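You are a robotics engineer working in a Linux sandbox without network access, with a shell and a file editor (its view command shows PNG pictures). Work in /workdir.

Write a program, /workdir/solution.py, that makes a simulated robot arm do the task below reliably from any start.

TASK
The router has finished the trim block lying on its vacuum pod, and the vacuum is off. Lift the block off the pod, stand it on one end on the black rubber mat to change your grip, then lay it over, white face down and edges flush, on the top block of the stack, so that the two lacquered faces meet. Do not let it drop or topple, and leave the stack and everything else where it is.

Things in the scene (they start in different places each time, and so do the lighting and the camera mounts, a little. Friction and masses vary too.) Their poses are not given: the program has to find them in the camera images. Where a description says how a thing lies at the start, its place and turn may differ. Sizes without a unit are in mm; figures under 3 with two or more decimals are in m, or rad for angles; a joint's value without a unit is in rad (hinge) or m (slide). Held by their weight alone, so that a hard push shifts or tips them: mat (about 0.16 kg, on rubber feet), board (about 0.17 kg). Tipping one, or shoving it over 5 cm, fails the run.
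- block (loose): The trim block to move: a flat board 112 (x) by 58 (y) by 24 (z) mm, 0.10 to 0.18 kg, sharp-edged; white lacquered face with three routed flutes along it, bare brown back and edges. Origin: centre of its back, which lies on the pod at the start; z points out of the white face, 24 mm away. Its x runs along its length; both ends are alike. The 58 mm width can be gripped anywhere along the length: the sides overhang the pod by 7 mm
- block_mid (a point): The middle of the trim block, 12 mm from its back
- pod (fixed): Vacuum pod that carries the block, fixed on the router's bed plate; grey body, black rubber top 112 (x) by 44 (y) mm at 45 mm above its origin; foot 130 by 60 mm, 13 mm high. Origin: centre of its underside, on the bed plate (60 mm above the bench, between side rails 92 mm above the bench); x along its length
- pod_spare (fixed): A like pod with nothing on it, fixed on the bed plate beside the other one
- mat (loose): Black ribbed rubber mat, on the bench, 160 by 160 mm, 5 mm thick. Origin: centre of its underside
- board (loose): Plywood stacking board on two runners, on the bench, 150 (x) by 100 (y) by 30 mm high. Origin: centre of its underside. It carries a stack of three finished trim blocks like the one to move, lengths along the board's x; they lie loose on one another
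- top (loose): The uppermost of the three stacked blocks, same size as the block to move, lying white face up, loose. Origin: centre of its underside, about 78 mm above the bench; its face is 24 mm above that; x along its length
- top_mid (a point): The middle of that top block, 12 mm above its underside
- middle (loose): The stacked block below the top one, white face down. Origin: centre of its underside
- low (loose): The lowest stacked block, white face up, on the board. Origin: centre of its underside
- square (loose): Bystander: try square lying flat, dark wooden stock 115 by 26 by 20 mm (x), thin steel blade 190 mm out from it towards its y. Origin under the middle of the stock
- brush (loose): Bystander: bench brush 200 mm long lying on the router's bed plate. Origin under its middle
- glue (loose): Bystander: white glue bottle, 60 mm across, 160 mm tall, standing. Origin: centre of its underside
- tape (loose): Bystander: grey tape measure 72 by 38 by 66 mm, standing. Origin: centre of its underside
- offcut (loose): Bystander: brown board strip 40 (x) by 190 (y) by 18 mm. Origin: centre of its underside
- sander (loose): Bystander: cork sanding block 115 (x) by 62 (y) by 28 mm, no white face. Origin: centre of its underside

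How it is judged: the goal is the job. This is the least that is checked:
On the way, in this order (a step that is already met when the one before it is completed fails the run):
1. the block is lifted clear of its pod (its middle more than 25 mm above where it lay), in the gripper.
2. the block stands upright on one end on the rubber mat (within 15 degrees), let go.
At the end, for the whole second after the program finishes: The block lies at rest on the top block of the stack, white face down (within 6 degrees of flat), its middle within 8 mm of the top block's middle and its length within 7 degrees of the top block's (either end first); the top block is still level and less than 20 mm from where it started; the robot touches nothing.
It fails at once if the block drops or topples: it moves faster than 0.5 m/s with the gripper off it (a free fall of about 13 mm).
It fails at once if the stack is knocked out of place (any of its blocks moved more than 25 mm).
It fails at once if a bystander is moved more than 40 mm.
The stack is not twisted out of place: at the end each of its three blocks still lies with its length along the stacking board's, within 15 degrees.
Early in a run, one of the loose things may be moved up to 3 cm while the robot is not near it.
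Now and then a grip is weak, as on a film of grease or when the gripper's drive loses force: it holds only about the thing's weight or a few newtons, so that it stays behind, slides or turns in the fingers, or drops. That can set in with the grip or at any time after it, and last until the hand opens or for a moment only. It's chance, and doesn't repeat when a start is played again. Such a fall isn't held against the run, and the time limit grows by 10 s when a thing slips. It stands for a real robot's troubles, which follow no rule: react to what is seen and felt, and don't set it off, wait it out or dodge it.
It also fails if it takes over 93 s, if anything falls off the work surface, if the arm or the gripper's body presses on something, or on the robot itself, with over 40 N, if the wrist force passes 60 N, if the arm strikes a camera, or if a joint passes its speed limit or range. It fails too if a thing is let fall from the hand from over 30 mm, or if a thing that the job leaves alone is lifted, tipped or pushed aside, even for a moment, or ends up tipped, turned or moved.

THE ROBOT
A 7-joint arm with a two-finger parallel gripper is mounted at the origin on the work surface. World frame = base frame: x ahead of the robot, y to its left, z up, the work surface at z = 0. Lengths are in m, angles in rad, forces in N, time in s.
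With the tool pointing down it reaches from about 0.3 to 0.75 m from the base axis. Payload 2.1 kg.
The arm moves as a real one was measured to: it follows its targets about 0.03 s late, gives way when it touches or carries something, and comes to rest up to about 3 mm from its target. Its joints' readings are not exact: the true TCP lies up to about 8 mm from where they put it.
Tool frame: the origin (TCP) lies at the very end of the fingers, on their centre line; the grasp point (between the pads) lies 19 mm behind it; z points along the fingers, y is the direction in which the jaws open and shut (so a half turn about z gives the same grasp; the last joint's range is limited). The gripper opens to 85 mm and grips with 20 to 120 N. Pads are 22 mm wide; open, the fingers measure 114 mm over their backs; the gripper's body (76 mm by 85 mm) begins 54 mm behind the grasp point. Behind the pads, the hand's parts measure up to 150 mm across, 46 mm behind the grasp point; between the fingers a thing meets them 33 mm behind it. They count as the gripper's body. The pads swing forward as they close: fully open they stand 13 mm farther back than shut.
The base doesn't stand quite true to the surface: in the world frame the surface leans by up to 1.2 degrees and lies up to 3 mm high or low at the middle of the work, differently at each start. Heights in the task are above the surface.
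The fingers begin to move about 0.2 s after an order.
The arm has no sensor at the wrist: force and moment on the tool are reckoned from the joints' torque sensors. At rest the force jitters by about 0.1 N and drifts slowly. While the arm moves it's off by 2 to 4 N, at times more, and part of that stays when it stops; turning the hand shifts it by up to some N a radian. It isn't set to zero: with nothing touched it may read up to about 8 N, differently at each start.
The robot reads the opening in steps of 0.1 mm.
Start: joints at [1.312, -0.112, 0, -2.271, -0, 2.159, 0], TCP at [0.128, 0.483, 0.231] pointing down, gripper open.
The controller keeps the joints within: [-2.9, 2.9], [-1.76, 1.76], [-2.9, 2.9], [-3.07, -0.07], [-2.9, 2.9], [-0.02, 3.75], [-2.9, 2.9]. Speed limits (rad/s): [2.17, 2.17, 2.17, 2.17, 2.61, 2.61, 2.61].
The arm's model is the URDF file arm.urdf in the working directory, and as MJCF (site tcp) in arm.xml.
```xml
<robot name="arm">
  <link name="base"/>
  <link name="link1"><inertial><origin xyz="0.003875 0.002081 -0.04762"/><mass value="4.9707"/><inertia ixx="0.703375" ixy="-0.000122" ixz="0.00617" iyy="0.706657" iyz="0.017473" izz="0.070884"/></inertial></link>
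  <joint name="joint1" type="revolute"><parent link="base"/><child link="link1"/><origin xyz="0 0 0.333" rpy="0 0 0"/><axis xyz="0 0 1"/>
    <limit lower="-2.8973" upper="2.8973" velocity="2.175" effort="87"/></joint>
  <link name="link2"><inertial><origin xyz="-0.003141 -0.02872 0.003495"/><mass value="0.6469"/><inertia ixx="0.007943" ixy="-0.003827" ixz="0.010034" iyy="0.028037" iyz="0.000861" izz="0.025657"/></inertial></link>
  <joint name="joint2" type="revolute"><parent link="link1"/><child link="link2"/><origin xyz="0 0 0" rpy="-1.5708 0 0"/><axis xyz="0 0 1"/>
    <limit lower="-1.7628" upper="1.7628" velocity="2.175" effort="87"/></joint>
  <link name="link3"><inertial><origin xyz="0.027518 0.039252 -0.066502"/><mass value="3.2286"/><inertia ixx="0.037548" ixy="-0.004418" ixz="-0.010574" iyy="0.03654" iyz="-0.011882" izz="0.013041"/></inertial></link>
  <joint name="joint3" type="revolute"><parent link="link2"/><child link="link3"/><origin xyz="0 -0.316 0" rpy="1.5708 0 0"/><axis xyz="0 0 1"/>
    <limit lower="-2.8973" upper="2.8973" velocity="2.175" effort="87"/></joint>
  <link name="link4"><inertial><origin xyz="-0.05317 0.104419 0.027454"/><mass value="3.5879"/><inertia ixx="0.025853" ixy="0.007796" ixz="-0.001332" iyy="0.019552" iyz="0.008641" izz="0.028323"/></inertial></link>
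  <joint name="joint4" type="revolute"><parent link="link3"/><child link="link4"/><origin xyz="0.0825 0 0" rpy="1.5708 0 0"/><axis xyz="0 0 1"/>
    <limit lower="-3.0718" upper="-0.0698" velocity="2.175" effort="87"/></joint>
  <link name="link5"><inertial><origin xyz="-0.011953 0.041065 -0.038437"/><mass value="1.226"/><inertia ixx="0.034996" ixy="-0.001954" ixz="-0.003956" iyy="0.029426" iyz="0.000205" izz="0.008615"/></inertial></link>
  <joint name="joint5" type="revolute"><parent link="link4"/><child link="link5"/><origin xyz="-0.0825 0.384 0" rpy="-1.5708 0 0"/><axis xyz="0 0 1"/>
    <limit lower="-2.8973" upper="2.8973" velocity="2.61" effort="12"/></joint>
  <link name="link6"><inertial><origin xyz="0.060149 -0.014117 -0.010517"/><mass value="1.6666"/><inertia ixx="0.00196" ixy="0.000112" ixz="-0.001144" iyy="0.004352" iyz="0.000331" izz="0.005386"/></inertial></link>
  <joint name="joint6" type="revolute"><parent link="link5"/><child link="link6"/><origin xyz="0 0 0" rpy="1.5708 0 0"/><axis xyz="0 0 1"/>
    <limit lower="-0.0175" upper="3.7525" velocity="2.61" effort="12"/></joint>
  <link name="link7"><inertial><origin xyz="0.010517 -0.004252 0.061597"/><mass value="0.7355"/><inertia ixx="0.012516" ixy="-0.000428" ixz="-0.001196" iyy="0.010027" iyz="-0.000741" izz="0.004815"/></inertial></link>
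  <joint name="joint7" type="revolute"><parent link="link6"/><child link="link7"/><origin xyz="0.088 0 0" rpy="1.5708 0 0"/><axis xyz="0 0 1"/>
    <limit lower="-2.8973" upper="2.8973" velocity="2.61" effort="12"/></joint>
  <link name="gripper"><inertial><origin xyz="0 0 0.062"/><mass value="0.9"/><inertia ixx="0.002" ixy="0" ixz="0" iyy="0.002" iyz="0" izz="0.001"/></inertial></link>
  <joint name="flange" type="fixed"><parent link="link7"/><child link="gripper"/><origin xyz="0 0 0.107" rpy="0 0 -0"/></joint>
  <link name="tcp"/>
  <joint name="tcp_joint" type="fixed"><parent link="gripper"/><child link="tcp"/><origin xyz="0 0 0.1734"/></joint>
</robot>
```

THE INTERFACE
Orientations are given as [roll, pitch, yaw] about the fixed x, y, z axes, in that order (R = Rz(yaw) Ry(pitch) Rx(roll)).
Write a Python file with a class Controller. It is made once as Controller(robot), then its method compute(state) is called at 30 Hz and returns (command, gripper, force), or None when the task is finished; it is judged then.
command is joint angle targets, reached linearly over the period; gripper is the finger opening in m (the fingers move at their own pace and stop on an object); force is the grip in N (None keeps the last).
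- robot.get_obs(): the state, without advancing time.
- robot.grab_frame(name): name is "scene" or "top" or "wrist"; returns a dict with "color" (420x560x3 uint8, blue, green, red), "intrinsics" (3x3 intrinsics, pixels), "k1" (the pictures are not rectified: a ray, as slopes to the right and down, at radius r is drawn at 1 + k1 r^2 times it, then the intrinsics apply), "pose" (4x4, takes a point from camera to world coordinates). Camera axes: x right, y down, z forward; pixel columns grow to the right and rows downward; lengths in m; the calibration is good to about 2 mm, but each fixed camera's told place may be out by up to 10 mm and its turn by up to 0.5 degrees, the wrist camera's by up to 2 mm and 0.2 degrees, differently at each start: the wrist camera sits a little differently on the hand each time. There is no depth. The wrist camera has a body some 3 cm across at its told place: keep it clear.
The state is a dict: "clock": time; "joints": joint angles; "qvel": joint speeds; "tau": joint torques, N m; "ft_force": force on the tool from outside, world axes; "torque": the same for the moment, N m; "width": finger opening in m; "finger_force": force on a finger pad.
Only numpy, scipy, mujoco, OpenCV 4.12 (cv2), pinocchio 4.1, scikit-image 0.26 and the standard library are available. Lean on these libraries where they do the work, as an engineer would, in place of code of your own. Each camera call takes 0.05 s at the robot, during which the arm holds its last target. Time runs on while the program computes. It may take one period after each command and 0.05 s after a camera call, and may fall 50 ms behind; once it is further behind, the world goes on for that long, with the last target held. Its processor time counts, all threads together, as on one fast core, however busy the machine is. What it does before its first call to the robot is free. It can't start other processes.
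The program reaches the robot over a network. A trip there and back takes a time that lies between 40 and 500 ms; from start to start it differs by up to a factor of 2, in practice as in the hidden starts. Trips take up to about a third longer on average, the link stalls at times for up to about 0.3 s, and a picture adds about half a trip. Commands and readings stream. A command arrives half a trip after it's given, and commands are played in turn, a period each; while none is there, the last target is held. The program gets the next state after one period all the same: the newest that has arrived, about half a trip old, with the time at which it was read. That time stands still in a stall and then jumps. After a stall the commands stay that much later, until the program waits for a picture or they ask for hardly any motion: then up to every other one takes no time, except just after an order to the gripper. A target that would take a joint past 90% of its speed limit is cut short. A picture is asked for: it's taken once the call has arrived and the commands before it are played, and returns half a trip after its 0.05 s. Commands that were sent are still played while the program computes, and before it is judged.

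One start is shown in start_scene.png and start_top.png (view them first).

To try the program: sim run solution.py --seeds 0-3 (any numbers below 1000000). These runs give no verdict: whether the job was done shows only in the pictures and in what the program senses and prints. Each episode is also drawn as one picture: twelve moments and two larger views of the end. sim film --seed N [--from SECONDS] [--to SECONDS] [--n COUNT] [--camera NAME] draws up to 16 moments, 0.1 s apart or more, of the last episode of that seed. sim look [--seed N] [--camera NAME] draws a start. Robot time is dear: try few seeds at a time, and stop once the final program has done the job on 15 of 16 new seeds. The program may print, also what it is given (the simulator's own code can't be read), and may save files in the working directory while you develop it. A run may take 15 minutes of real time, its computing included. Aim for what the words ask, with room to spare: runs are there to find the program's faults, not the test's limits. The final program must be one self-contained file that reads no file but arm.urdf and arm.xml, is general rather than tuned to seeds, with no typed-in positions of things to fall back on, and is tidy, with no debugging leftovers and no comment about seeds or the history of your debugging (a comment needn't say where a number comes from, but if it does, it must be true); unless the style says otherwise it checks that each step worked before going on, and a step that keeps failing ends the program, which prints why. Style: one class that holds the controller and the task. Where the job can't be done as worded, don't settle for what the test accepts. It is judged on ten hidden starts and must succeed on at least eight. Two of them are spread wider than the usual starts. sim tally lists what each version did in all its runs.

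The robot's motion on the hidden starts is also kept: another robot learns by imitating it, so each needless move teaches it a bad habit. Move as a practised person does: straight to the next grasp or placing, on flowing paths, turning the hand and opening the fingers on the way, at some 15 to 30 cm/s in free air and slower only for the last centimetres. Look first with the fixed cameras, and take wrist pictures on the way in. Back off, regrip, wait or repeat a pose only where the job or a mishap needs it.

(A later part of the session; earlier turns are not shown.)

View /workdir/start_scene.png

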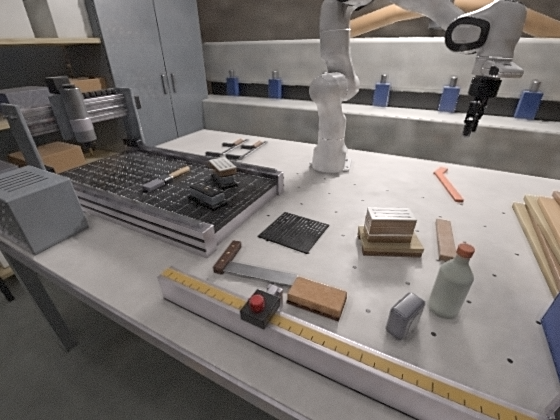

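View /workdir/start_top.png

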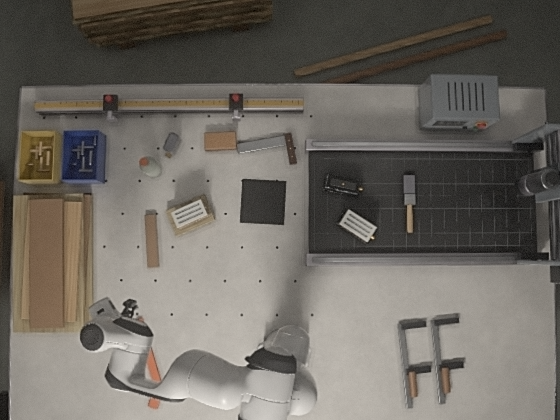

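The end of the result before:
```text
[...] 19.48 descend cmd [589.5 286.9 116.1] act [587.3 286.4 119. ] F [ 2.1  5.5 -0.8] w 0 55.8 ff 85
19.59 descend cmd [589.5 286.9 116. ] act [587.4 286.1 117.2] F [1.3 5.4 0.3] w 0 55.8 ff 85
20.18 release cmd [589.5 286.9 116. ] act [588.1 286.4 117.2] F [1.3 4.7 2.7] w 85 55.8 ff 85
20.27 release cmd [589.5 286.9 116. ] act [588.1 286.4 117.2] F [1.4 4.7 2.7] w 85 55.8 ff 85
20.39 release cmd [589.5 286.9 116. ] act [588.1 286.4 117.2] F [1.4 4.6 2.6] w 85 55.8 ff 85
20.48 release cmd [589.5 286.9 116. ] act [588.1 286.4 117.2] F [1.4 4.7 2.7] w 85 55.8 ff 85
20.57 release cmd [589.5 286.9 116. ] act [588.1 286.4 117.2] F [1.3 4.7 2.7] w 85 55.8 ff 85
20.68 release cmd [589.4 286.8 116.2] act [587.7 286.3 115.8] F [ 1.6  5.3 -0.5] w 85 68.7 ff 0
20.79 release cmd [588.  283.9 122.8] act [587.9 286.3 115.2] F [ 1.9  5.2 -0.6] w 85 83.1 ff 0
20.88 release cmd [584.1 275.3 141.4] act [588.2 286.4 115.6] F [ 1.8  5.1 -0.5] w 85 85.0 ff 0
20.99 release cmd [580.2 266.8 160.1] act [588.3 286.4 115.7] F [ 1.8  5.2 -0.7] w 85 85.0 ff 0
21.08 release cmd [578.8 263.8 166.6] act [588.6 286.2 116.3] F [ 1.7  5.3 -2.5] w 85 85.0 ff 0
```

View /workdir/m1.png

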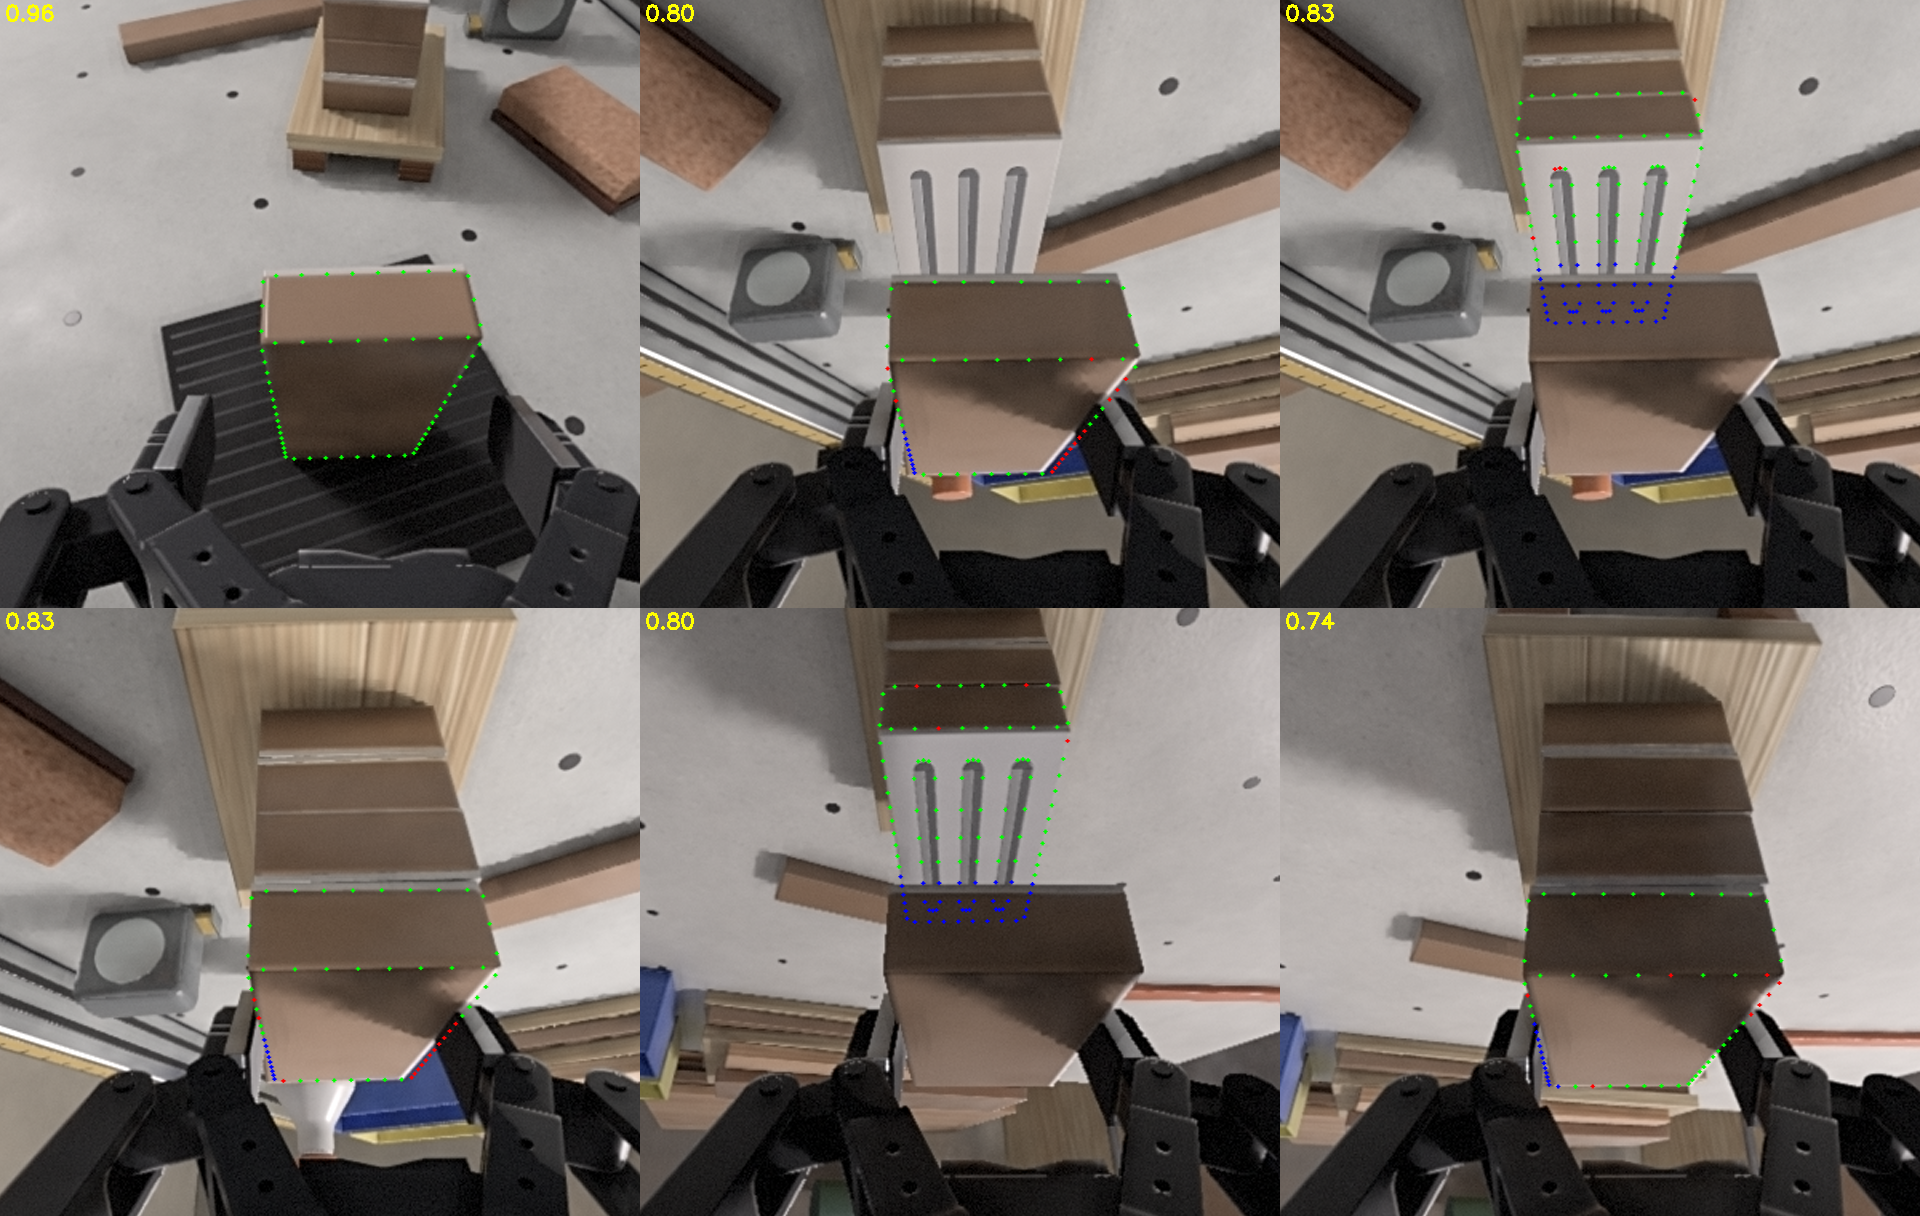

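```bash
cd /workdir; PYTHONPATH=dev python - <<'E'
from ed import *
rep('''        tool = self.forward(self.state["joints"])
        self.held = np.linalg.inv(tool) @ block
        self.held[1, 3] = 0
''','''        # The pads centre the block and square it up between them.
        held = np.linalg.inv(self.forward(self.state["joints"])) @ block
        square = Rotation.align_vectors(Y, held[:3, :3] @ grasp[:3, 1])[0].as_matrix()
        self.held = pose(held[:3, 3] * (1, 0, 1), square @ held[:3, :3])
''')
rep("0.8, 0.65, 0.42","0.77, 0.65, 0.42")
rep("resting[:3, 3]) < 0.09","resting[:3, 3]) < 0.13")
rep("(10, 10, 15))","(10, 10, 25))")
save()
E
cat > dev/plot.py <<'E'
import sys,pickle; sys.path.insert(0,'.')
from solution import *
c=Controller(None); out=[]
for k in sys.argv[1:]:
    S=pickle.load(open(f'dev/logs/{k}.pkl','rb'))['states']; im=np.full((420,1800,3),255,np.uint8)
    t=np.array([s[0]['clock'] for s in S]); J=np.zeros((6,7)); v=[];w=[];z=[]
    for s in S:
        T=c.forward(s[0]['joints']); mujoco.mj_comPos(c.model,c.data); mujoco.mj_jacSite(c.model,c.data,J[:3],J[3:],0); x=J@s[0]['qvel']; v.append(np.linalg.norm(x[:3])); w.append(np.linalg.norm(x[3:])); z.append(T[2,3])
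    for y in (0,.1,.2,.3): cv2.line(im,(0,int(400-y*1000)),(1800,int(400-y*1000)),(200,200,200))
    for x in range(25): cv2.putText(im,str(x),(x*75,415),0,.4,(0,0,0))
    for y,col in ((np.array(v),(0,0,255)),(np.array(w)/10,(0,160,0)),(np.array(z),(255,0,0)),(np.array([s[0]['width'] for s in S]),(0,0,0))):
        cv2.polylines(im,[np.c_[t*75,400-y*1000].astype(np.int32)],False,col,1,cv2.LINE_AA)
    out.append(im)
cv2.imwrite('m1.png',np.vstack(out))
E
python dev/plot.py c6c84b 6b20a8 f5c7ce
```

View /workdir/m1.png

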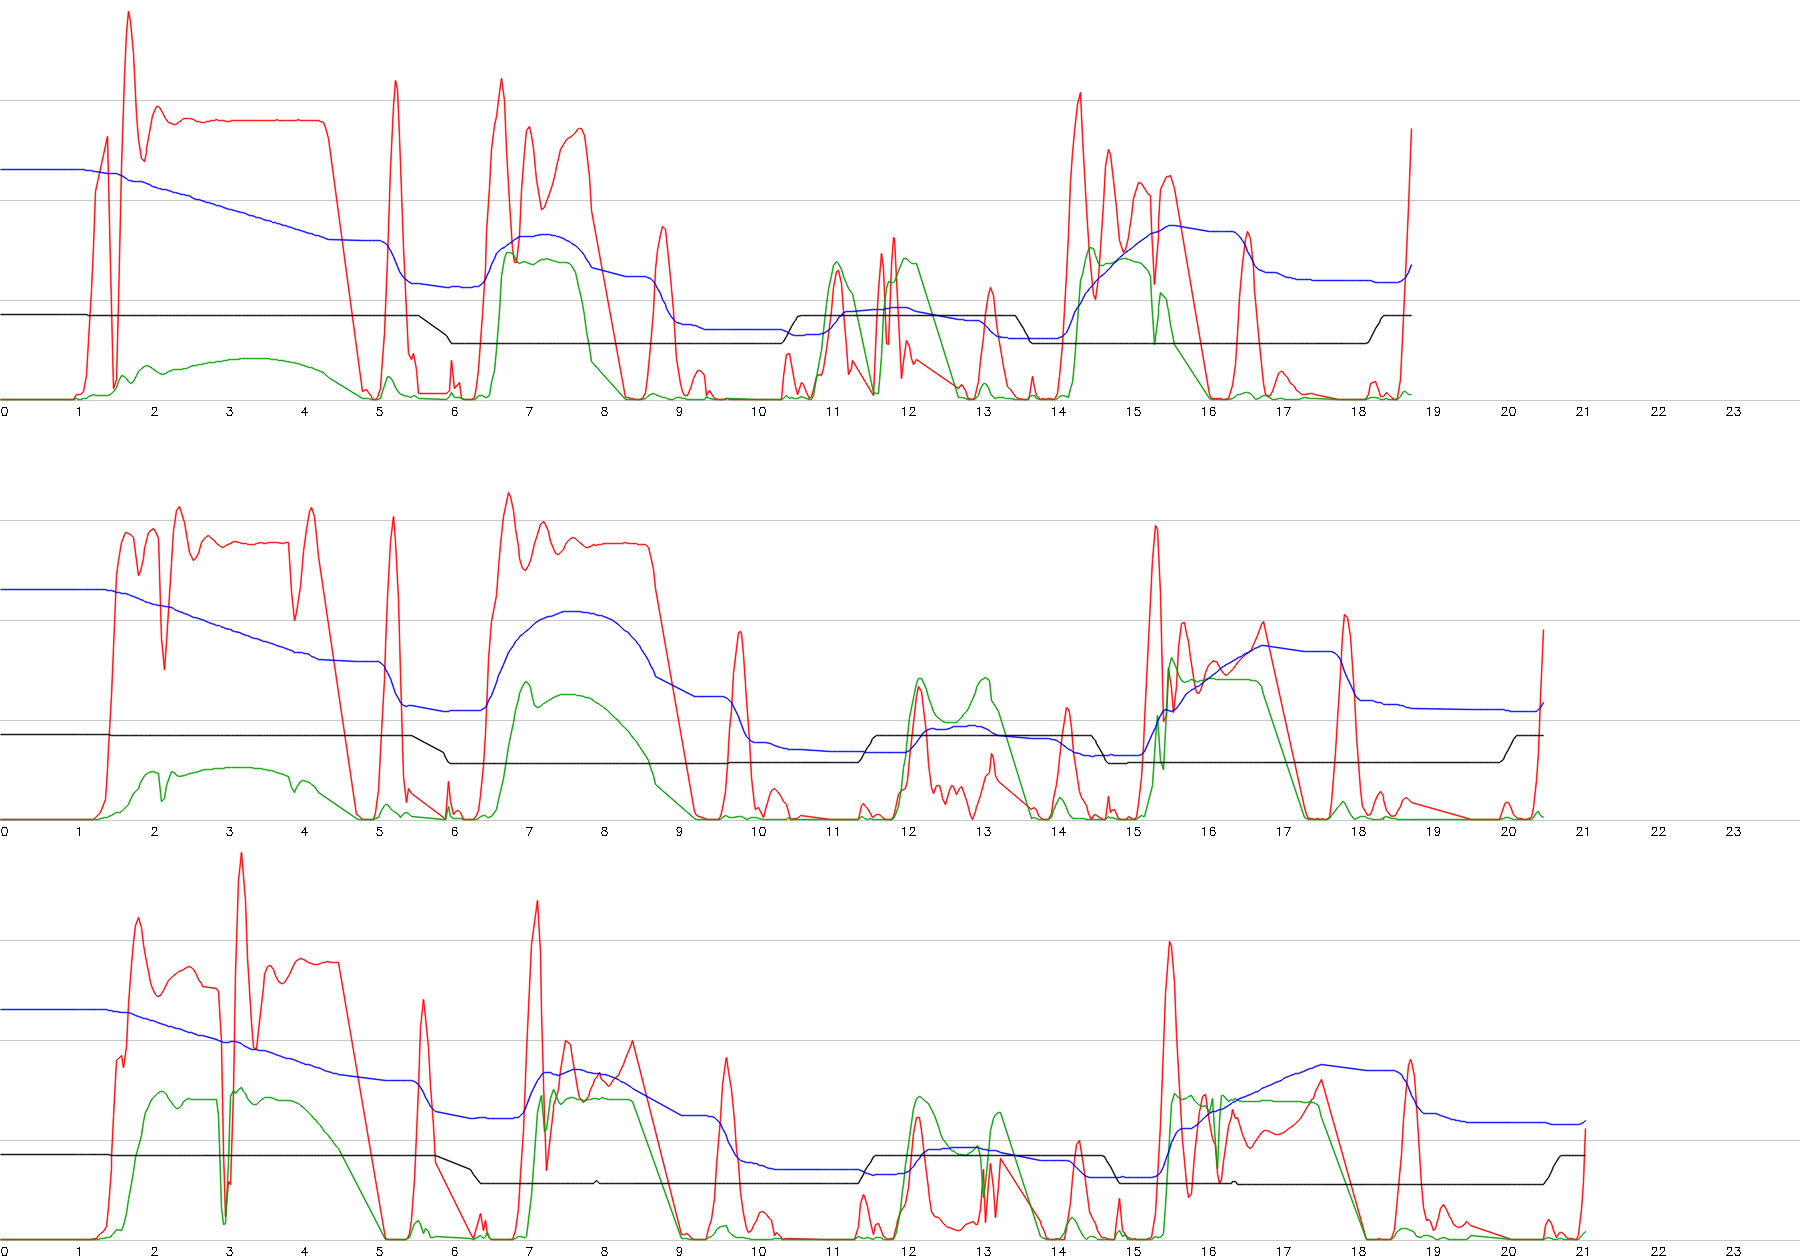

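```bash
cd /workdir; PYTHONPATH=dev python - <<'E'
from ed import *
between("        clock = np.r_[0, np.cumsum(gaussian","        now, pace, braking",'''        times = gaussian_filter1d(np.maximum(times, gaussian_filter1d(times, 4)), 1.5, mode="nearest")
        clock = np.r_[0, np.cumsum(times + 1e-5)]
        curve = CubicSpline(clock, path)
        ramp = np.convolve(np.ones(SWAY_TICKS), np.ones(8 if clock[-1] > 1 else 3))
        ticks = np.convolve(np.ones(int(np.ceil(clock[-1] / PERIOD))), ramp)
''')
rep("TRAVEL_SPEED, TURN_SPEED, JOINT_SHARE = 0.28, 1.4, 0.6\n","TRAVEL_SPEED, TURN_SPEED, JOINT_SHARE = 0.27, 1.4, 0.6\nSWAY_TICKS = 12  # the arm's sway lasts about this many periods; ramps as long do not excite it\n")
rep("settle_speed + 6 * np.maximum(left - 0.010, 0)","settle_speed + 6 * np.maximum(left - 0.008, 0)")
rep("pace -= braking / 8","pace -= braking / SWAY_TICKS")
save()
E
cat > dev/dry.py <<'E'
import sys; sys.path.insert(0,'.'); sys.path.insert(0,'dev')
from solution import *
import pickle
f=pickle.load(open('dev/probe.pkl','rb'))
class R:
    def grab_frame(s,n): return f[n]
def dry(i):
    f['top']['color']=cv2.imread(f'pics/look_{i}.png')
    c=Controller(R()); c.target=np.array([1.312,-0.1126,0,-2.2731,0,2.1587,0]); b=c.survey(); Q=[]; gaps=[]
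    c.state=dict(ft_force=np.zeros(3),width=.058); c.held_width=.058
    def run(g):
        m=[]
        for _ in g: Q.append(c.target); m.append(c.clearance(c.target,c.held))
        Q.extend([c.target]*8); gaps.append(round(1000*min(m)))
    g,_=c.choose_grasp(b); G=b@g
    run(c.travel(c.reach(backed_off(G,STANDOFF)),avoid=b)); run(c.slide(G,arrive=-G[:3,2],settle_speed=.06))
    c.held=np.linalg.inv(g); _,b=c.choose_stand(c.held,c.target); n=len(Q); run(c.carry(b,apex=c.pod[2,3]+.06))
    top=max((c.forward(q)@c.held)[2,3] for q in Q[n:])-.117
    c.held=None; run(c.slide(moved(b@g,-PRESS*UP),arrive=UP,settle_speed=.018))
    g,ts=c.choose_grasp(b); G=b@g; r=backed_off(G,SWING_STANDOFF); assert ts and G[:3,1]@c.tool()[:3,1]>.95
    run(c.slide(r,.018*UP,final=c.reach(r))); run(c.slide(G,arrive=-G[:3,2],settle_speed=.06))
    c.held=np.linalg.inv(g); _,b=c.choose_lay(c.held,c.target); run(c.carry(b)); c.held=None
    run(c.slide(moved(b@g,-PRESS*UP),arrive=UP,settle_speed=.018)); run(c.slide(moved(backed_off(c.tool(),.04),.02*UP)))
    Q=np.array(Q); lo,hi=c.model.jnt_range.T
    print(i,f'{len(Q)/30:.1f}s speed {(abs(np.diff(Q,axis=0))*30/SPEED_LIMITS).max():.2f} acc {abs(np.diff(Q,2,axis=0)).max()*900:.1f} room {np.minimum(Q-lo,hi-Q).min():.2f} lift {top*1000:.0f} q7 {abs(np.diff(Q[:,6])).sum():.1f}',gaps)
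    return c,Q
out=[]
for i in (map(int,sys.argv[1:]) if sys.argv[1:] else range(6,24)):
    c,Q=dry(i)
    if i in (6,13,14):
        T=[c.forward(q) for q in Q]; P=np.array([t[:3,3] for t in T]); im=np.full((420,1800,3),255,np.uint8)
        for y in (0,.1,.2,.3): cv2.line(im,(0,int(400-y*1000)),(1800,int(400-y*1000)),(200,200,200))
        for y,col in ((np.linalg.norm(np.diff(P,axis=0),axis=1)*30,(0,0,255)),(np.linalg.norm([rotation_between(*p) for p in zip(T,T[1:])],axis=1)*3,(0,160,0)),(P[:,2],(255,0,0))):
            cv2.polylines(im,[np.c_[np.arange(len(y))*3,400-y*1000].astype(np.int32)],False,col,1,cv2.LINE_AA)
        out.append(im)
if out: cv2.imwrite('m1.png',np.vstack(out))
E
python dev/dry.py
```

View /workdir/m1.png

```text
6 17.8s speed 0.61 acc 8.1 room 0.42 lift 49 q7 6.1 [56, 11, 0, 39, 39, 55, 15, 13, 13]
7 19.3s speed 0.60 acc 8.1 room 0.29 lift 93 q7 6.3 [56, 11, 0, 59, 58, 63, 15, 13, 13]
8 18.1s speed 0.59 acc 9.4 room 0.51 lift 64 q7 5.8 [56, 11, 0, 52, 52, 53, 15, 14, 14]
9 17.4s speed 0.60 acc 7.2 room 0.60 lift 49 q7 5.7 [56, 11, 0, 40, 37, 36, 15, 14, 14]
10 18.2s speed 0.64 acc 6.7 room 0.35 lift 64 q7 6.1 [56, 11, 0, 42, 42, 70, 15, 13, 14]
11 18.5s speed 0.60 acc 8.2 room 0.49 lift 79 q7 6.0 [56, 11, 0, 75, 65, 59, 15, 14, 14]
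12 17.9s speed 0.60 acc 7.2 room 0.43 lift 49 q7 6.1 [56, 11, 0, 28, 28, 70, 15, 13, 13]
13 17.9s speed 0.60 acc 7.7 room 0.49 lift 49 q7 5.9 [56, 11, 0, 39, 39, 56, 15, 13, 14]
14 17.8s speed 0.60 acc 6.3 room 0.58 lift 63 q7 5.6 [56, 11, 0, 39, 20, 18, 15, 14, 14]
15 17.2s speed 0.60 acc 6.9 room 0.60 lift 64 q7 5.3 [56, 11, 0, 38, 38, 70, 15, 13, 14]
16 17.7s speed 0.60 acc 7.5 room 0.46 lift 49 q7 6.0 [56, 11, 0, 39, 39, 70, 15, 14, 14]
17 17.3s speed 0.60 acc 8.6 room 0.49 lift 64 q7 6.0 [56, 11, 0, 21, 21, 19, 15, 13, 14]
18 18.7s speed 0.64 acc 9.1 room 0.42 lift 50 q7 7.3 [56, 11, 0, 39, 39, 36, 15, 14, 14]
19 19.2s speed 0.60 acc 6.7 room 0.47 lift 49 q7 7.6 [57, 11, 0, 35, 35, 58, 15, 14, 14]
20 18.4s speed 0.52 acc 7.3 room 0.44 lift 79 q7 4.8 [57, 11, 0, 70, 49, 51, 15, 13, 14]
21 17.8s speed 0.61 acc 7.4 room 0.43 lift 49 q7 6.0 [58, 11, 0, 39, 39, 70, 15, 13, 14]
22 17.3s speed 0.59 acc 8.3 room 0.47 lift 64 q7 5.8 [56, 11, 0, 63, 63, 70, 15, 14, 14]
23 19.0s speed 0.59 acc 7.2 room 0.50 lift 49 q7 6.0 [56, 11, 0, 75, 75, 70, 15, 14, 14]
```

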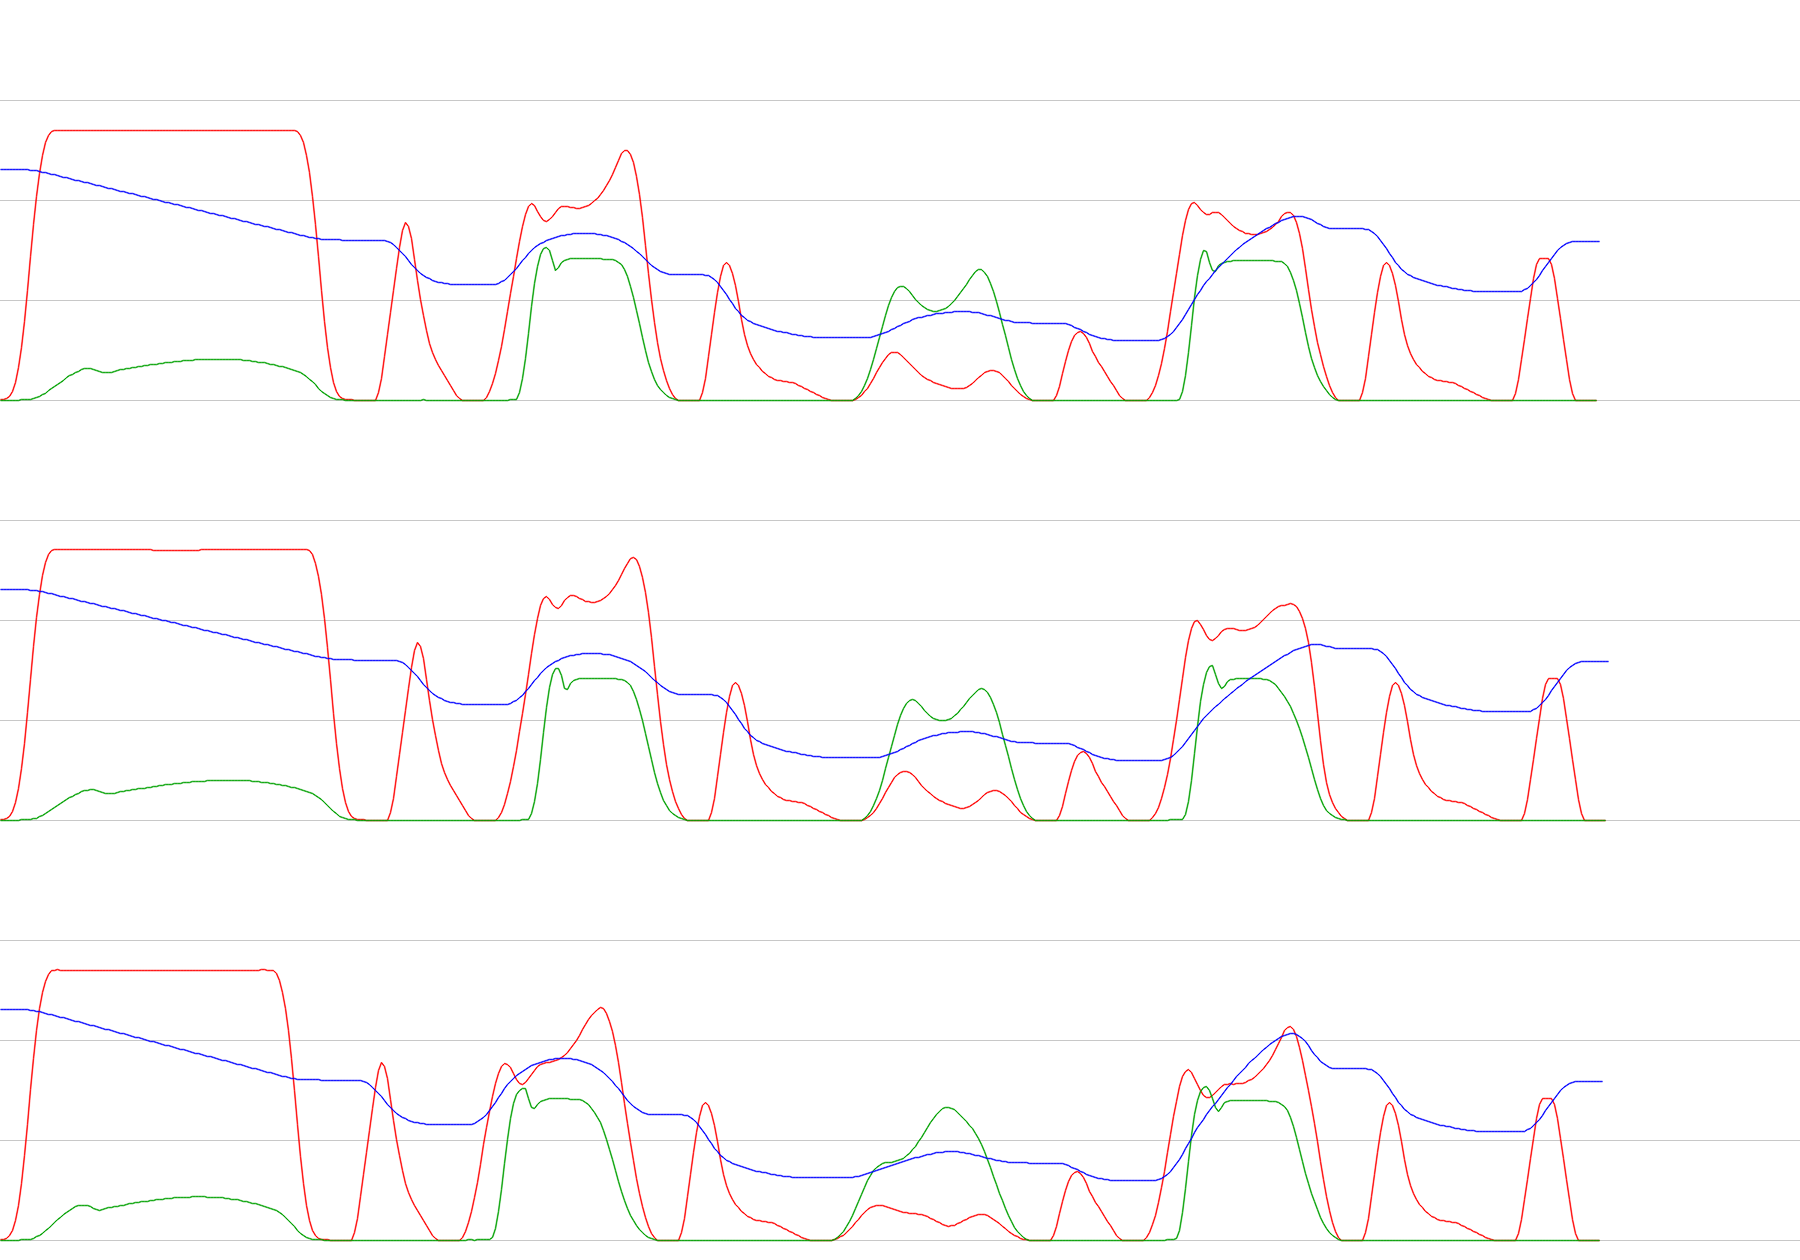

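```bash
cd /workdir; PYTHONPATH=dev python - <<'E'
from ed import *
rep('''            turned = np.clip((length - delay) / (length[-1] - delay + 1e-9), 0, 1)
''','''            progress = (length - delay) / (length[-1] - delay + 1e-9)
            turned = np.cumsum(ease(5 * progress) * ease(5 - 5 * progress) * np.gradient(length) + 1e-12)
''')
rep("zip(points, 0.5 * ease(turned) + 0.5 * turned * ease(4 * turned))","zip(points, turned / turned[-1])")
save()
E
for s in $(seq 100 135); do sim look --seed $s --camera top >/dev/null; done; ls pics/look_* | wc -l
sed -i 's/for i in range(6,24):/for i in range(24,60):/; s/np.vstack(\[np.hstack(out\[:9\]),np.hstack(out\[9:\])\])/cv2.resize(np.vstack([np.hstack(out[i:i+12]) for i in (0,12,24)]),None,fx=.75,fy=.75,interpolation=cv2.INTER_AREA)/' dev/top_test.py
python dev/top_test.py | cut -c1-82; cp m1.png m2.png; python dev/dry.py $(seq 24 59)
```

View /workdir/m2.png

```text
59
24 0.23 0.22 [ 0.41 -0.26] [0.42 0.09] [0.58 0.26] [0.96 0.86 0.87 0.1 ] 5.4 [-0.1
25 0.29 0.09 [ 0.63 -0.24] [0.43 0.38] [0.61 0.11] [0.98 0.89 0.7  0.13] 5.7 [-0.7
26 0.30 0.15 [ 0.58 -0.23] [0.52 0.06] [0.37 0.36] [0.96 0.72 0.87 0.12] 5.8 [ 0.0
27 0.28 0.17 [ 0.46 -0.25] [0.63 0.23] [0.49 0.01] [0.95 0.76 0.88 0.11] 5.5 [-0.0
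28 0.25 0.18 [ 0.41 -0.27] [0.5 0.2] [ 0.47 -0.04] [0.96 0.86 0.92 0.11] 6.0 [-0.1
29 0.30 0.17 [ 0.55 -0.25] [0.58 0.05] [0.42 0.25] [0.98 0.86 0.83 0.12] 5.8 [ 0.0
30 0.26 0.20 [ 0.49 -0.32] [0.62 0.06] [0.59 0.36] [0.96 0.84 0.9  0.12] 5.2 [-0.1
31 0.30 0.20 [ 0.52 -0.22] [0.49 0.32] [0.61 0.08] [0.96 0.89 0.83 0.1 ] 5.5 [ 0.0
32 0.33 0.20 [ 0.47 -0.29] [0.62 0.34] [0.45 0.  ] [0.96 0.89 0.87 0.11] 5.9 [-0.1
33 0.30 0.18 [ 0.4  -0.24] [0.49 0.4 ] [0.52 0.07] [0.97 0.89 0.93 0.11] 5.7 [-0.1
34 0.29 0.20 [ 0.41 -0.24] [0.46 0.08] [0.45 0.28] [0.97 0.89 0.82 0.12] 5.8 [-0.0
35 0.26 0.15 [ 0.4 -0.3] [0.43 0.2 ] [ 0.52 -0.  ] [0.93 0.74 0.81 0.12] 6.0 [-0.3
36 0.27 0.22 [ 0.41 -0.21] [0.57 0.34] [0.52 0.14] [0.97 0.83 0.91 0.13] 5.7 [-0.0
37 0.23 0.13 [ 0.55 -0.26] [ 0.55 -0.02] [0.57 0.26] [0.97 0.85 0.84 0.12] 5.4 [-0
38 0.23 0.15 [ 0.46 -0.24] [0.49 0.36] [0.6  0.11] [0.97 0.86 0.84 0.12] 5.2 [-0.0
39 0.19 0.14 [ 0.58 -0.32] [0.54 0.04] [0.57 0.34] [0.96 0.85 0.88 0.12] 5.1 [-0.0
40 0.22 0.20 [ 0.54 -0.29] [0.44 0.3 ] [0.52 0.12] [0.96 0.85 0.81 0.11] 5.5 [-0.0
41 0.27 0.10 [ 0.5  -0.21] [0.44 0.35] [0.43 0.08] [0.95 0.86 0.89 0.11] 6.0 [ 0.0
42 0.25 0.15 [ 0.5  -0.23] [0.46 0.02] [0.51 0.35] [0.98 0.83 0.85 0.11] 5.5 [ 0. 
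43 0.24 0.17 [ 0.43 -0.23] [0.49 0.02] [0.55 0.3 ] [0.97 0.9  0.93 0.1 ] 5.6 [-0.0
44 0.25 0.11 [ 0.44 -0.2 ] [0.47 0.26] [0.43 0.06] [0.94 0.81 0.91 0.1 ] 5.8 [ 0.0
45 0.27 0.17 [ 0.54 -0.22] [0.42 0.35] [0.41 0.13] [0.94 0.83 0.77 0.12] 6.0 [ 0.0
46 0.22 0.19 [ 0.39 -0.26] [ 0.49 -0.01] [0.57 0.26] [0.96 0.88 0.86 0.12] 5.4 [-0
47 0.25 0.22 [ 0.51 -0.25] [0.37 0.33] [0.55 0.  ] [0.97 0.87 0.81 0.12] 6.1 [-0.0
48 0.28 0.13 [ 0.55 -0.29] [ 0.54 -0.01] [0.61 0.24] [0.98 0.87 0.94 0.11] 5.1 [-0
49 0.26 0.18 [ 0.43 -0.23] [0.49 0.28] [0.48 0.06] [0.97 0.71 0.88 0.1 ] 6.2 [-0.0
50 0.28 0.20 [ 0.49 -0.28] [0.49 0.4 ] [0.59 0.06] [0.97 0.86 0.85 0.1 ] 5.2 [-0.1
51 0.29 0.18 [ 0.55 -0.29] [0.55 0.18] [ 0.56 -0.03] [0.96 0.89 0.87 0.1 ] 5.8 [-0
52 0.29 0.19 [ 0.46 -0.26] [0.57 0.05] [0.47 0.34] [0.96 0.83 0.88 0.11] 5.6 [-0.1
53 0.29 0.17 [ 0.6  -0.34] [ 0.54 -0.06] [0.4 0.2] [0.95 0.87 0.91 0.12] 6.2 [-0.0
54 0.29 0.15 [ 0.4  -0.17] [0.4  0.34] [0.49 0.07] [0.95 0.74 0.75 0.12] 6.1 [ 0.0
55 0.28 0.17 [ 0.55 -0.25] [0.57 0.32] [0.62 0.06] [0.98 0.78 0.85 0.13] 5.7 [ 0.0
56 0.28 0.21 [ 0.47 -0.3 ] [0.55 0.33] [ 0.52 -0.05] [0.97 0.9  0.85 0.11] 5.5 [-0
57 0.24 0.21 [ 0.5 -0.3] [0.52 0.08] [0.52 0.31] [0.96 0.83 0.82 0.11] 5.5 [-0.13 
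58 0.33 0.23 [ 0.36 -0.33] [0.52 0.12] [0.47 0.38] [0.96 0.75 0.84 0.11] 5.5 [-0.2
59 0.30 0.20 [ 0.37 -0.26] [0.44 0.39] [0.63 0.06] [0.94 0.78 0.92 0.12] 5.5 [-0.2
24 18.1s speed 0.60 acc 8.9 room 0.39 lift 64 q7 5.6 [56, 11, 0, 75, 67, 61, 15, 14, 14]
25 18.3s speed 0.60 acc 8.7 room 0.53 lift 49 q7 5.4 [58, 11, 0, 75, 55, 54, 15, 14, 14]
26 19.0s speed 0.60 acc 7.1 room 0.31 lift 78 q7 6.3 [56, 11, 0, 75, 74, 64, 15, 14, 14]
27 17.8s speed 0.61 acc 8.8 room 0.43 lift 78 q7 5.9 [56, 11, 0, 39, 39, 65, 15, 13, 14]
28 17.8s speed 0.61 acc 8.0 room 0.42 lift 64 q7 6.3 [56, 11, 0, 23, 24, 32, 15, 13, 13]
29 18.5s speed 0.61 acc 8.0 room 0.43 lift 49 q7 6.2 [56, 11, 0, 36, 36, 70, 15, 14, 14]
30 18.9s speed 0.60 acc 7.8 room 0.56 lift 49 q7 5.0 [58, 11, 0, 75, 75, 70, 15, 14, 14]
31 17.4s speed 0.59 acc 8.1 room 0.57 lift 64 q7 5.4 [56, 11, 0, 25, 25, 56, 15, 13, 13]
32 17.9s speed 0.63 acc 9.7 room 0.39 lift 64 q7 6.0 [56, 11, 0, 31, 31, 70, 15, 12, 12]
33 17.8s speed 0.62 acc 8.7 room 0.55 lift 63 q7 5.8 [56, 11, 0, 39, 39, 70, 15, 14, 14]
34 18.3s speed 0.60 acc 7.9 room 0.47 lift 79 q7 6.0 [56, 11, 0, 43, 43, 67, 15, 14, 14]
35 17.9s speed 0.64 acc 8.3 room 0.46 lift 49 q7 6.4 [56, 11, 0, 39, 37, 36, 15, 13, 13]
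36 17.6s speed 0.62 acc 8.1 room 0.45 lift 49 q7 5.8 [56, 11, 0, 46, 46, 53, 15, 13, 14]
37 18.3s speed 0.60 acc 8.5 room 0.48 lift 78 q7 5.7 [56, 11, 0, 74, 55, 55, 15, 13, 14]
38 17.5s speed 0.61 acc 8.0 room 0.61 lift 49 q7 5.3 [56, 11, 0, 73, 60, 57, 15, 14, 14]
39 19.1s speed 0.60 acc 8.1 room 0.27 lift 78 q7 5.5 [56, 11, 0, 75, 75, 68, 15, 13, 14]
40 18.0s speed 0.61 acc 8.6 room 0.51 lift 49 q7 5.8 [56, 11, 0, 69, 36, 32, 15, 14, 14]
41 17.9s speed 0.63 acc 8.1 room 0.33 lift 49 q7 6.5 [56, 11, 0, 40, 40, 56, 15, 14, 14]
42 18.5s speed 0.60 acc 8.7 room 0.32 lift 79 q7 6.0 [56, 11, 0, 75, 75, 70, 15, 13, 13]
43 18.1s speed 0.59 acc 8.1 room 0.28 lift 79 q7 5.8 [56, 11, 0, 74, 70, 70, 15, 13, 13]
44 17.7s speed 0.61 acc 7.9 room 0.35 lift 64 q7 6.5 [56, 11, 0, 31, 31, 30, 15, 13, 14]
45 18.0s speed 0.61 acc 8.3 room 0.32 lift 78 q7 6.7 [56, 11, 0, 33, 33, 49, 15, 13, 14]
46 18.3s speed 0.60 acc 8.7 room 0.46 lift 79 q7 5.5 [56, 11, 0, 75, 64, 64, 15, 14, 14]
47 18.0s speed 0.64 acc 7.7 room 0.38 lift 64 q7 6.0 [56, 11, 0, 27, 27, 70, 15, 14, 14]
48 18.3s speed 0.60 acc 8.9 room 0.44 lift 64 q7 5.2 [56, 11, 0, 48, 33, 29, 15, 14, 14]
49 18.2s speed 0.64 acc 7.5 room 0.29 lift 79 q7 6.5 [56, 11, 0, 39, 39, 54, 15, 15, 15]
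50 17.7s speed 0.60 acc 7.9 room 0.56 lift 64 q7 5.4 [56, 11, 0, 39, 39, 70, 15, 13, 14]
51 18.1s speed 0.60 acc 7.0 room 0.60 lift 63 q7 5.7 [56, 11, 0, 39, 39, 41, 15, 14, 14]
52 18.5s speed 0.60 acc 7.0 room 0.57 lift 49 q7 5.7 [56, 11, 0, 75, 70, 60, 15, 14, 14]
53 20.2s speed 0.60 acc 5.9 room 0.30 lift 78 q7 7.8 [56, 11, 0, 75, 75, 70, 15, 13, 14]
54 17.5s speed 0.64 acc 8.0 room 0.43 lift 64 q7 6.2 [56, 11, 0, 39, 39, 46, 15, 12, 12]
55 17.8s speed 0.63 acc 8.5 room 0.55 lift 64 q7 5.3 [56, 11, 0, 17, 18, 37, 15, 13, 14]
56 18.0s speed 0.64 acc 8.2 room 0.50 lift 49 q7 6.0 [58, 11, 0, 39, 39, 70, 15, 14, 14]
57 18.8s speed 0.59 acc 8.7 room 0.30 lift 94 q7 5.9 [56, 11, 0, 71, 71, 61, 15, 14, 14]
58 19.3s speed 0.59 acc 8.3 room 0.48 lift 79 q7 5.6 [56, 11, 0, 75, 75, 66, 15, 13, 14]
59 17.6s speed 0.60 acc 7.5 room 0.58 lift 49 q7 5.2 [56, 11, 0, 39, 39, 70, 15, 14, 14]
```

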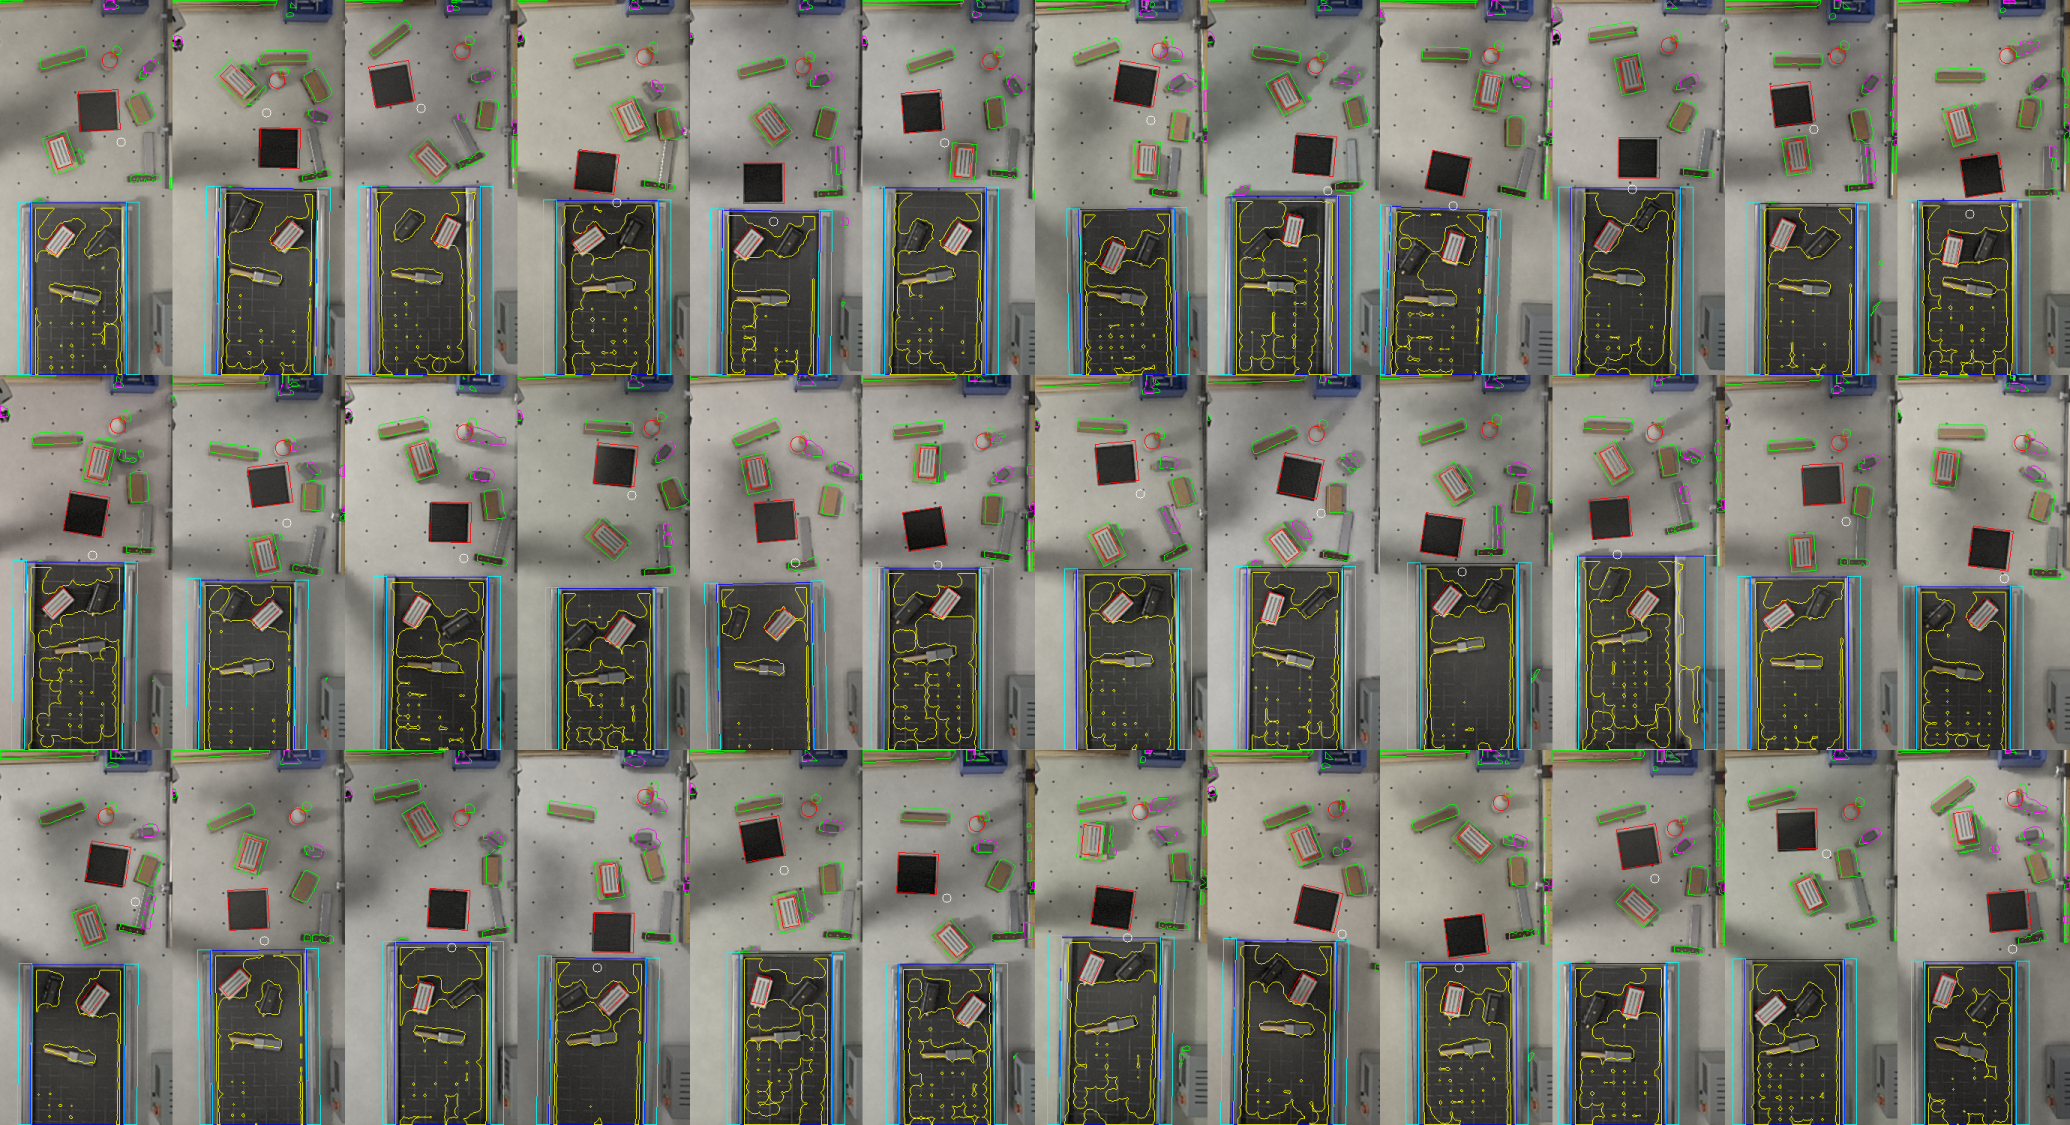

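```bash
cd /workdir; python - <<'E'
s=open('dev/dry.py').read()
s=s[:s.index('out=[]\nfor i in')]
s=s.replace("b=c.survey(); Q=[]","b=c.survey(); b=scatter(c,b); Q=[]").replace("    print(i,f'{len","    if len(Q)>640 or min(gaps[3:])<8 or abs(np.diff(Q,2,axis=0)).max()*900>12: print(INFO,f'{len")
s=s.replace("; assert ts and G[:3,1]@c.tool()[:3,1]>.95","; assert ts and G[:3,1]@c.tool()[:3,1]>.95,'noswing'")
s+='''
rng=np.random.default_rng(0); np.set_printoptions(precision=2,suppress=True)
def scatter(c,b):
    global INFO
    while True:
        m=rng.uniform((.34,-.02),(.68,.44)); t=rng.uniform((.34,-.02),(.68,.44)); bo=rng.uniform((.52,.36),(.68,.6))
        if np.linalg.norm(m-t)>.19 and np.linalg.norm(m-bo)>.13 and np.linalg.norm(t-bo)>.115 and max(np.linalg.norm(m),np.linalg.norm(t))<.76: break
    y=rng.uniform(40,160); py=rng.uniform(15,100); p=rng.uniform((.35,-.37),(.66,-.17))
    c.mat=pose((*m,.0025),turn('z',rng.uniform(-.4,.4))); c.top=pose((*t,.09),turn('z',np.radians(y))); c.bottle=pose((*bo,0))
    b=pose((*p,.117),turn('z',np.radians(py))); c.pod=moved(b,-.012*UP); c.fixtures=c.fixtures[1:4]; c.map_obstacles()
    INFO=f'pod {p} {py:.0f} mat {m} top {t} {y:.0f} rel {y-np.degrees(np.arctan2(t[1],t[0])):.0f} bottle {bo}'
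    return b
bad=0
for k in range(150):
    try: dry(6)
    except (RuntimeError,AssertionError) as e: print('FAIL',INFO,e); bad+=1
print(bad)
'''
open('dev/wide.py','w').write(s)
E
python dev/wide.py
```

```text
pod [ 0.54 -0.36] 77 mat [0.61 0.4 ] top [0.43 0.23] 45 rel 17 bottle [0.59 0.58] 20.9s speed 1.22 acc 52.7 room 0.08 lift 49 q7 6.8 [56, 12, 0, 35, 35, 70, 15, 15, 15]
pod [ 0.44 -0.29] 36 mat [0.67 0.01] top [0.61 0.2 ] 86 rel 68 bottle [0.54 0.45] 17.6s speed 0.59 acc 8.1 room 0.65 lift 64 q7 4.5 [56, 11, 0, 7, 7, 42, 15, 14, 14]
pod [ 0.53 -0.29] 90 mat [ 0.68 -0.01] top [0.47 0.13] 93 rel 77 bottle [0.58 0.57] 17.6s speed 0.61 acc 7.4 room 0.49 lift 79 q7 4.8 [56, 11, 0, 7, 7, 70, 15, 14, 14]
pod [ 0.36 -0.33] 62 mat [ 0.57 -0.01] top [0.39 0.35] 47 rel 4 bottle [0.57 0.49] 19.9s speed 0.98 acc 15.0 room 0.07 lift 64 q7 6.4 [56, 11, 0, 27, 27, 70, 15, 15, 15]
pod [ 0.6 -0.3] 18 mat [0.64 0.38] top [ 0.5 -0. ] 156 rel 156 bottle [0.64 0.55] 20.5s speed 0.97 acc 24.4 room 0.18 lift 50 q7 4.9 [56, 11, 0, 67, 67, 70, 15, 13, 14]
FAIL pod [ 0.45 -0.36] 43 mat [0.68 0.31] top [0.46 0.4 ] 152 rel 110 bottle [0.63 0.44] the block lies where the hand cannot take it
pod [ 0.5  -0.27] 49 mat [0.68 0.23] top [0.37 0.37] 59 rel 14 bottle [0.59 0.51] 21.5s speed 1.48 acc 18.4 room 0.15 lift 49 q7 5.7 [56, 11, 0, 75, 41, 37, 15, 14, 14]
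1
```

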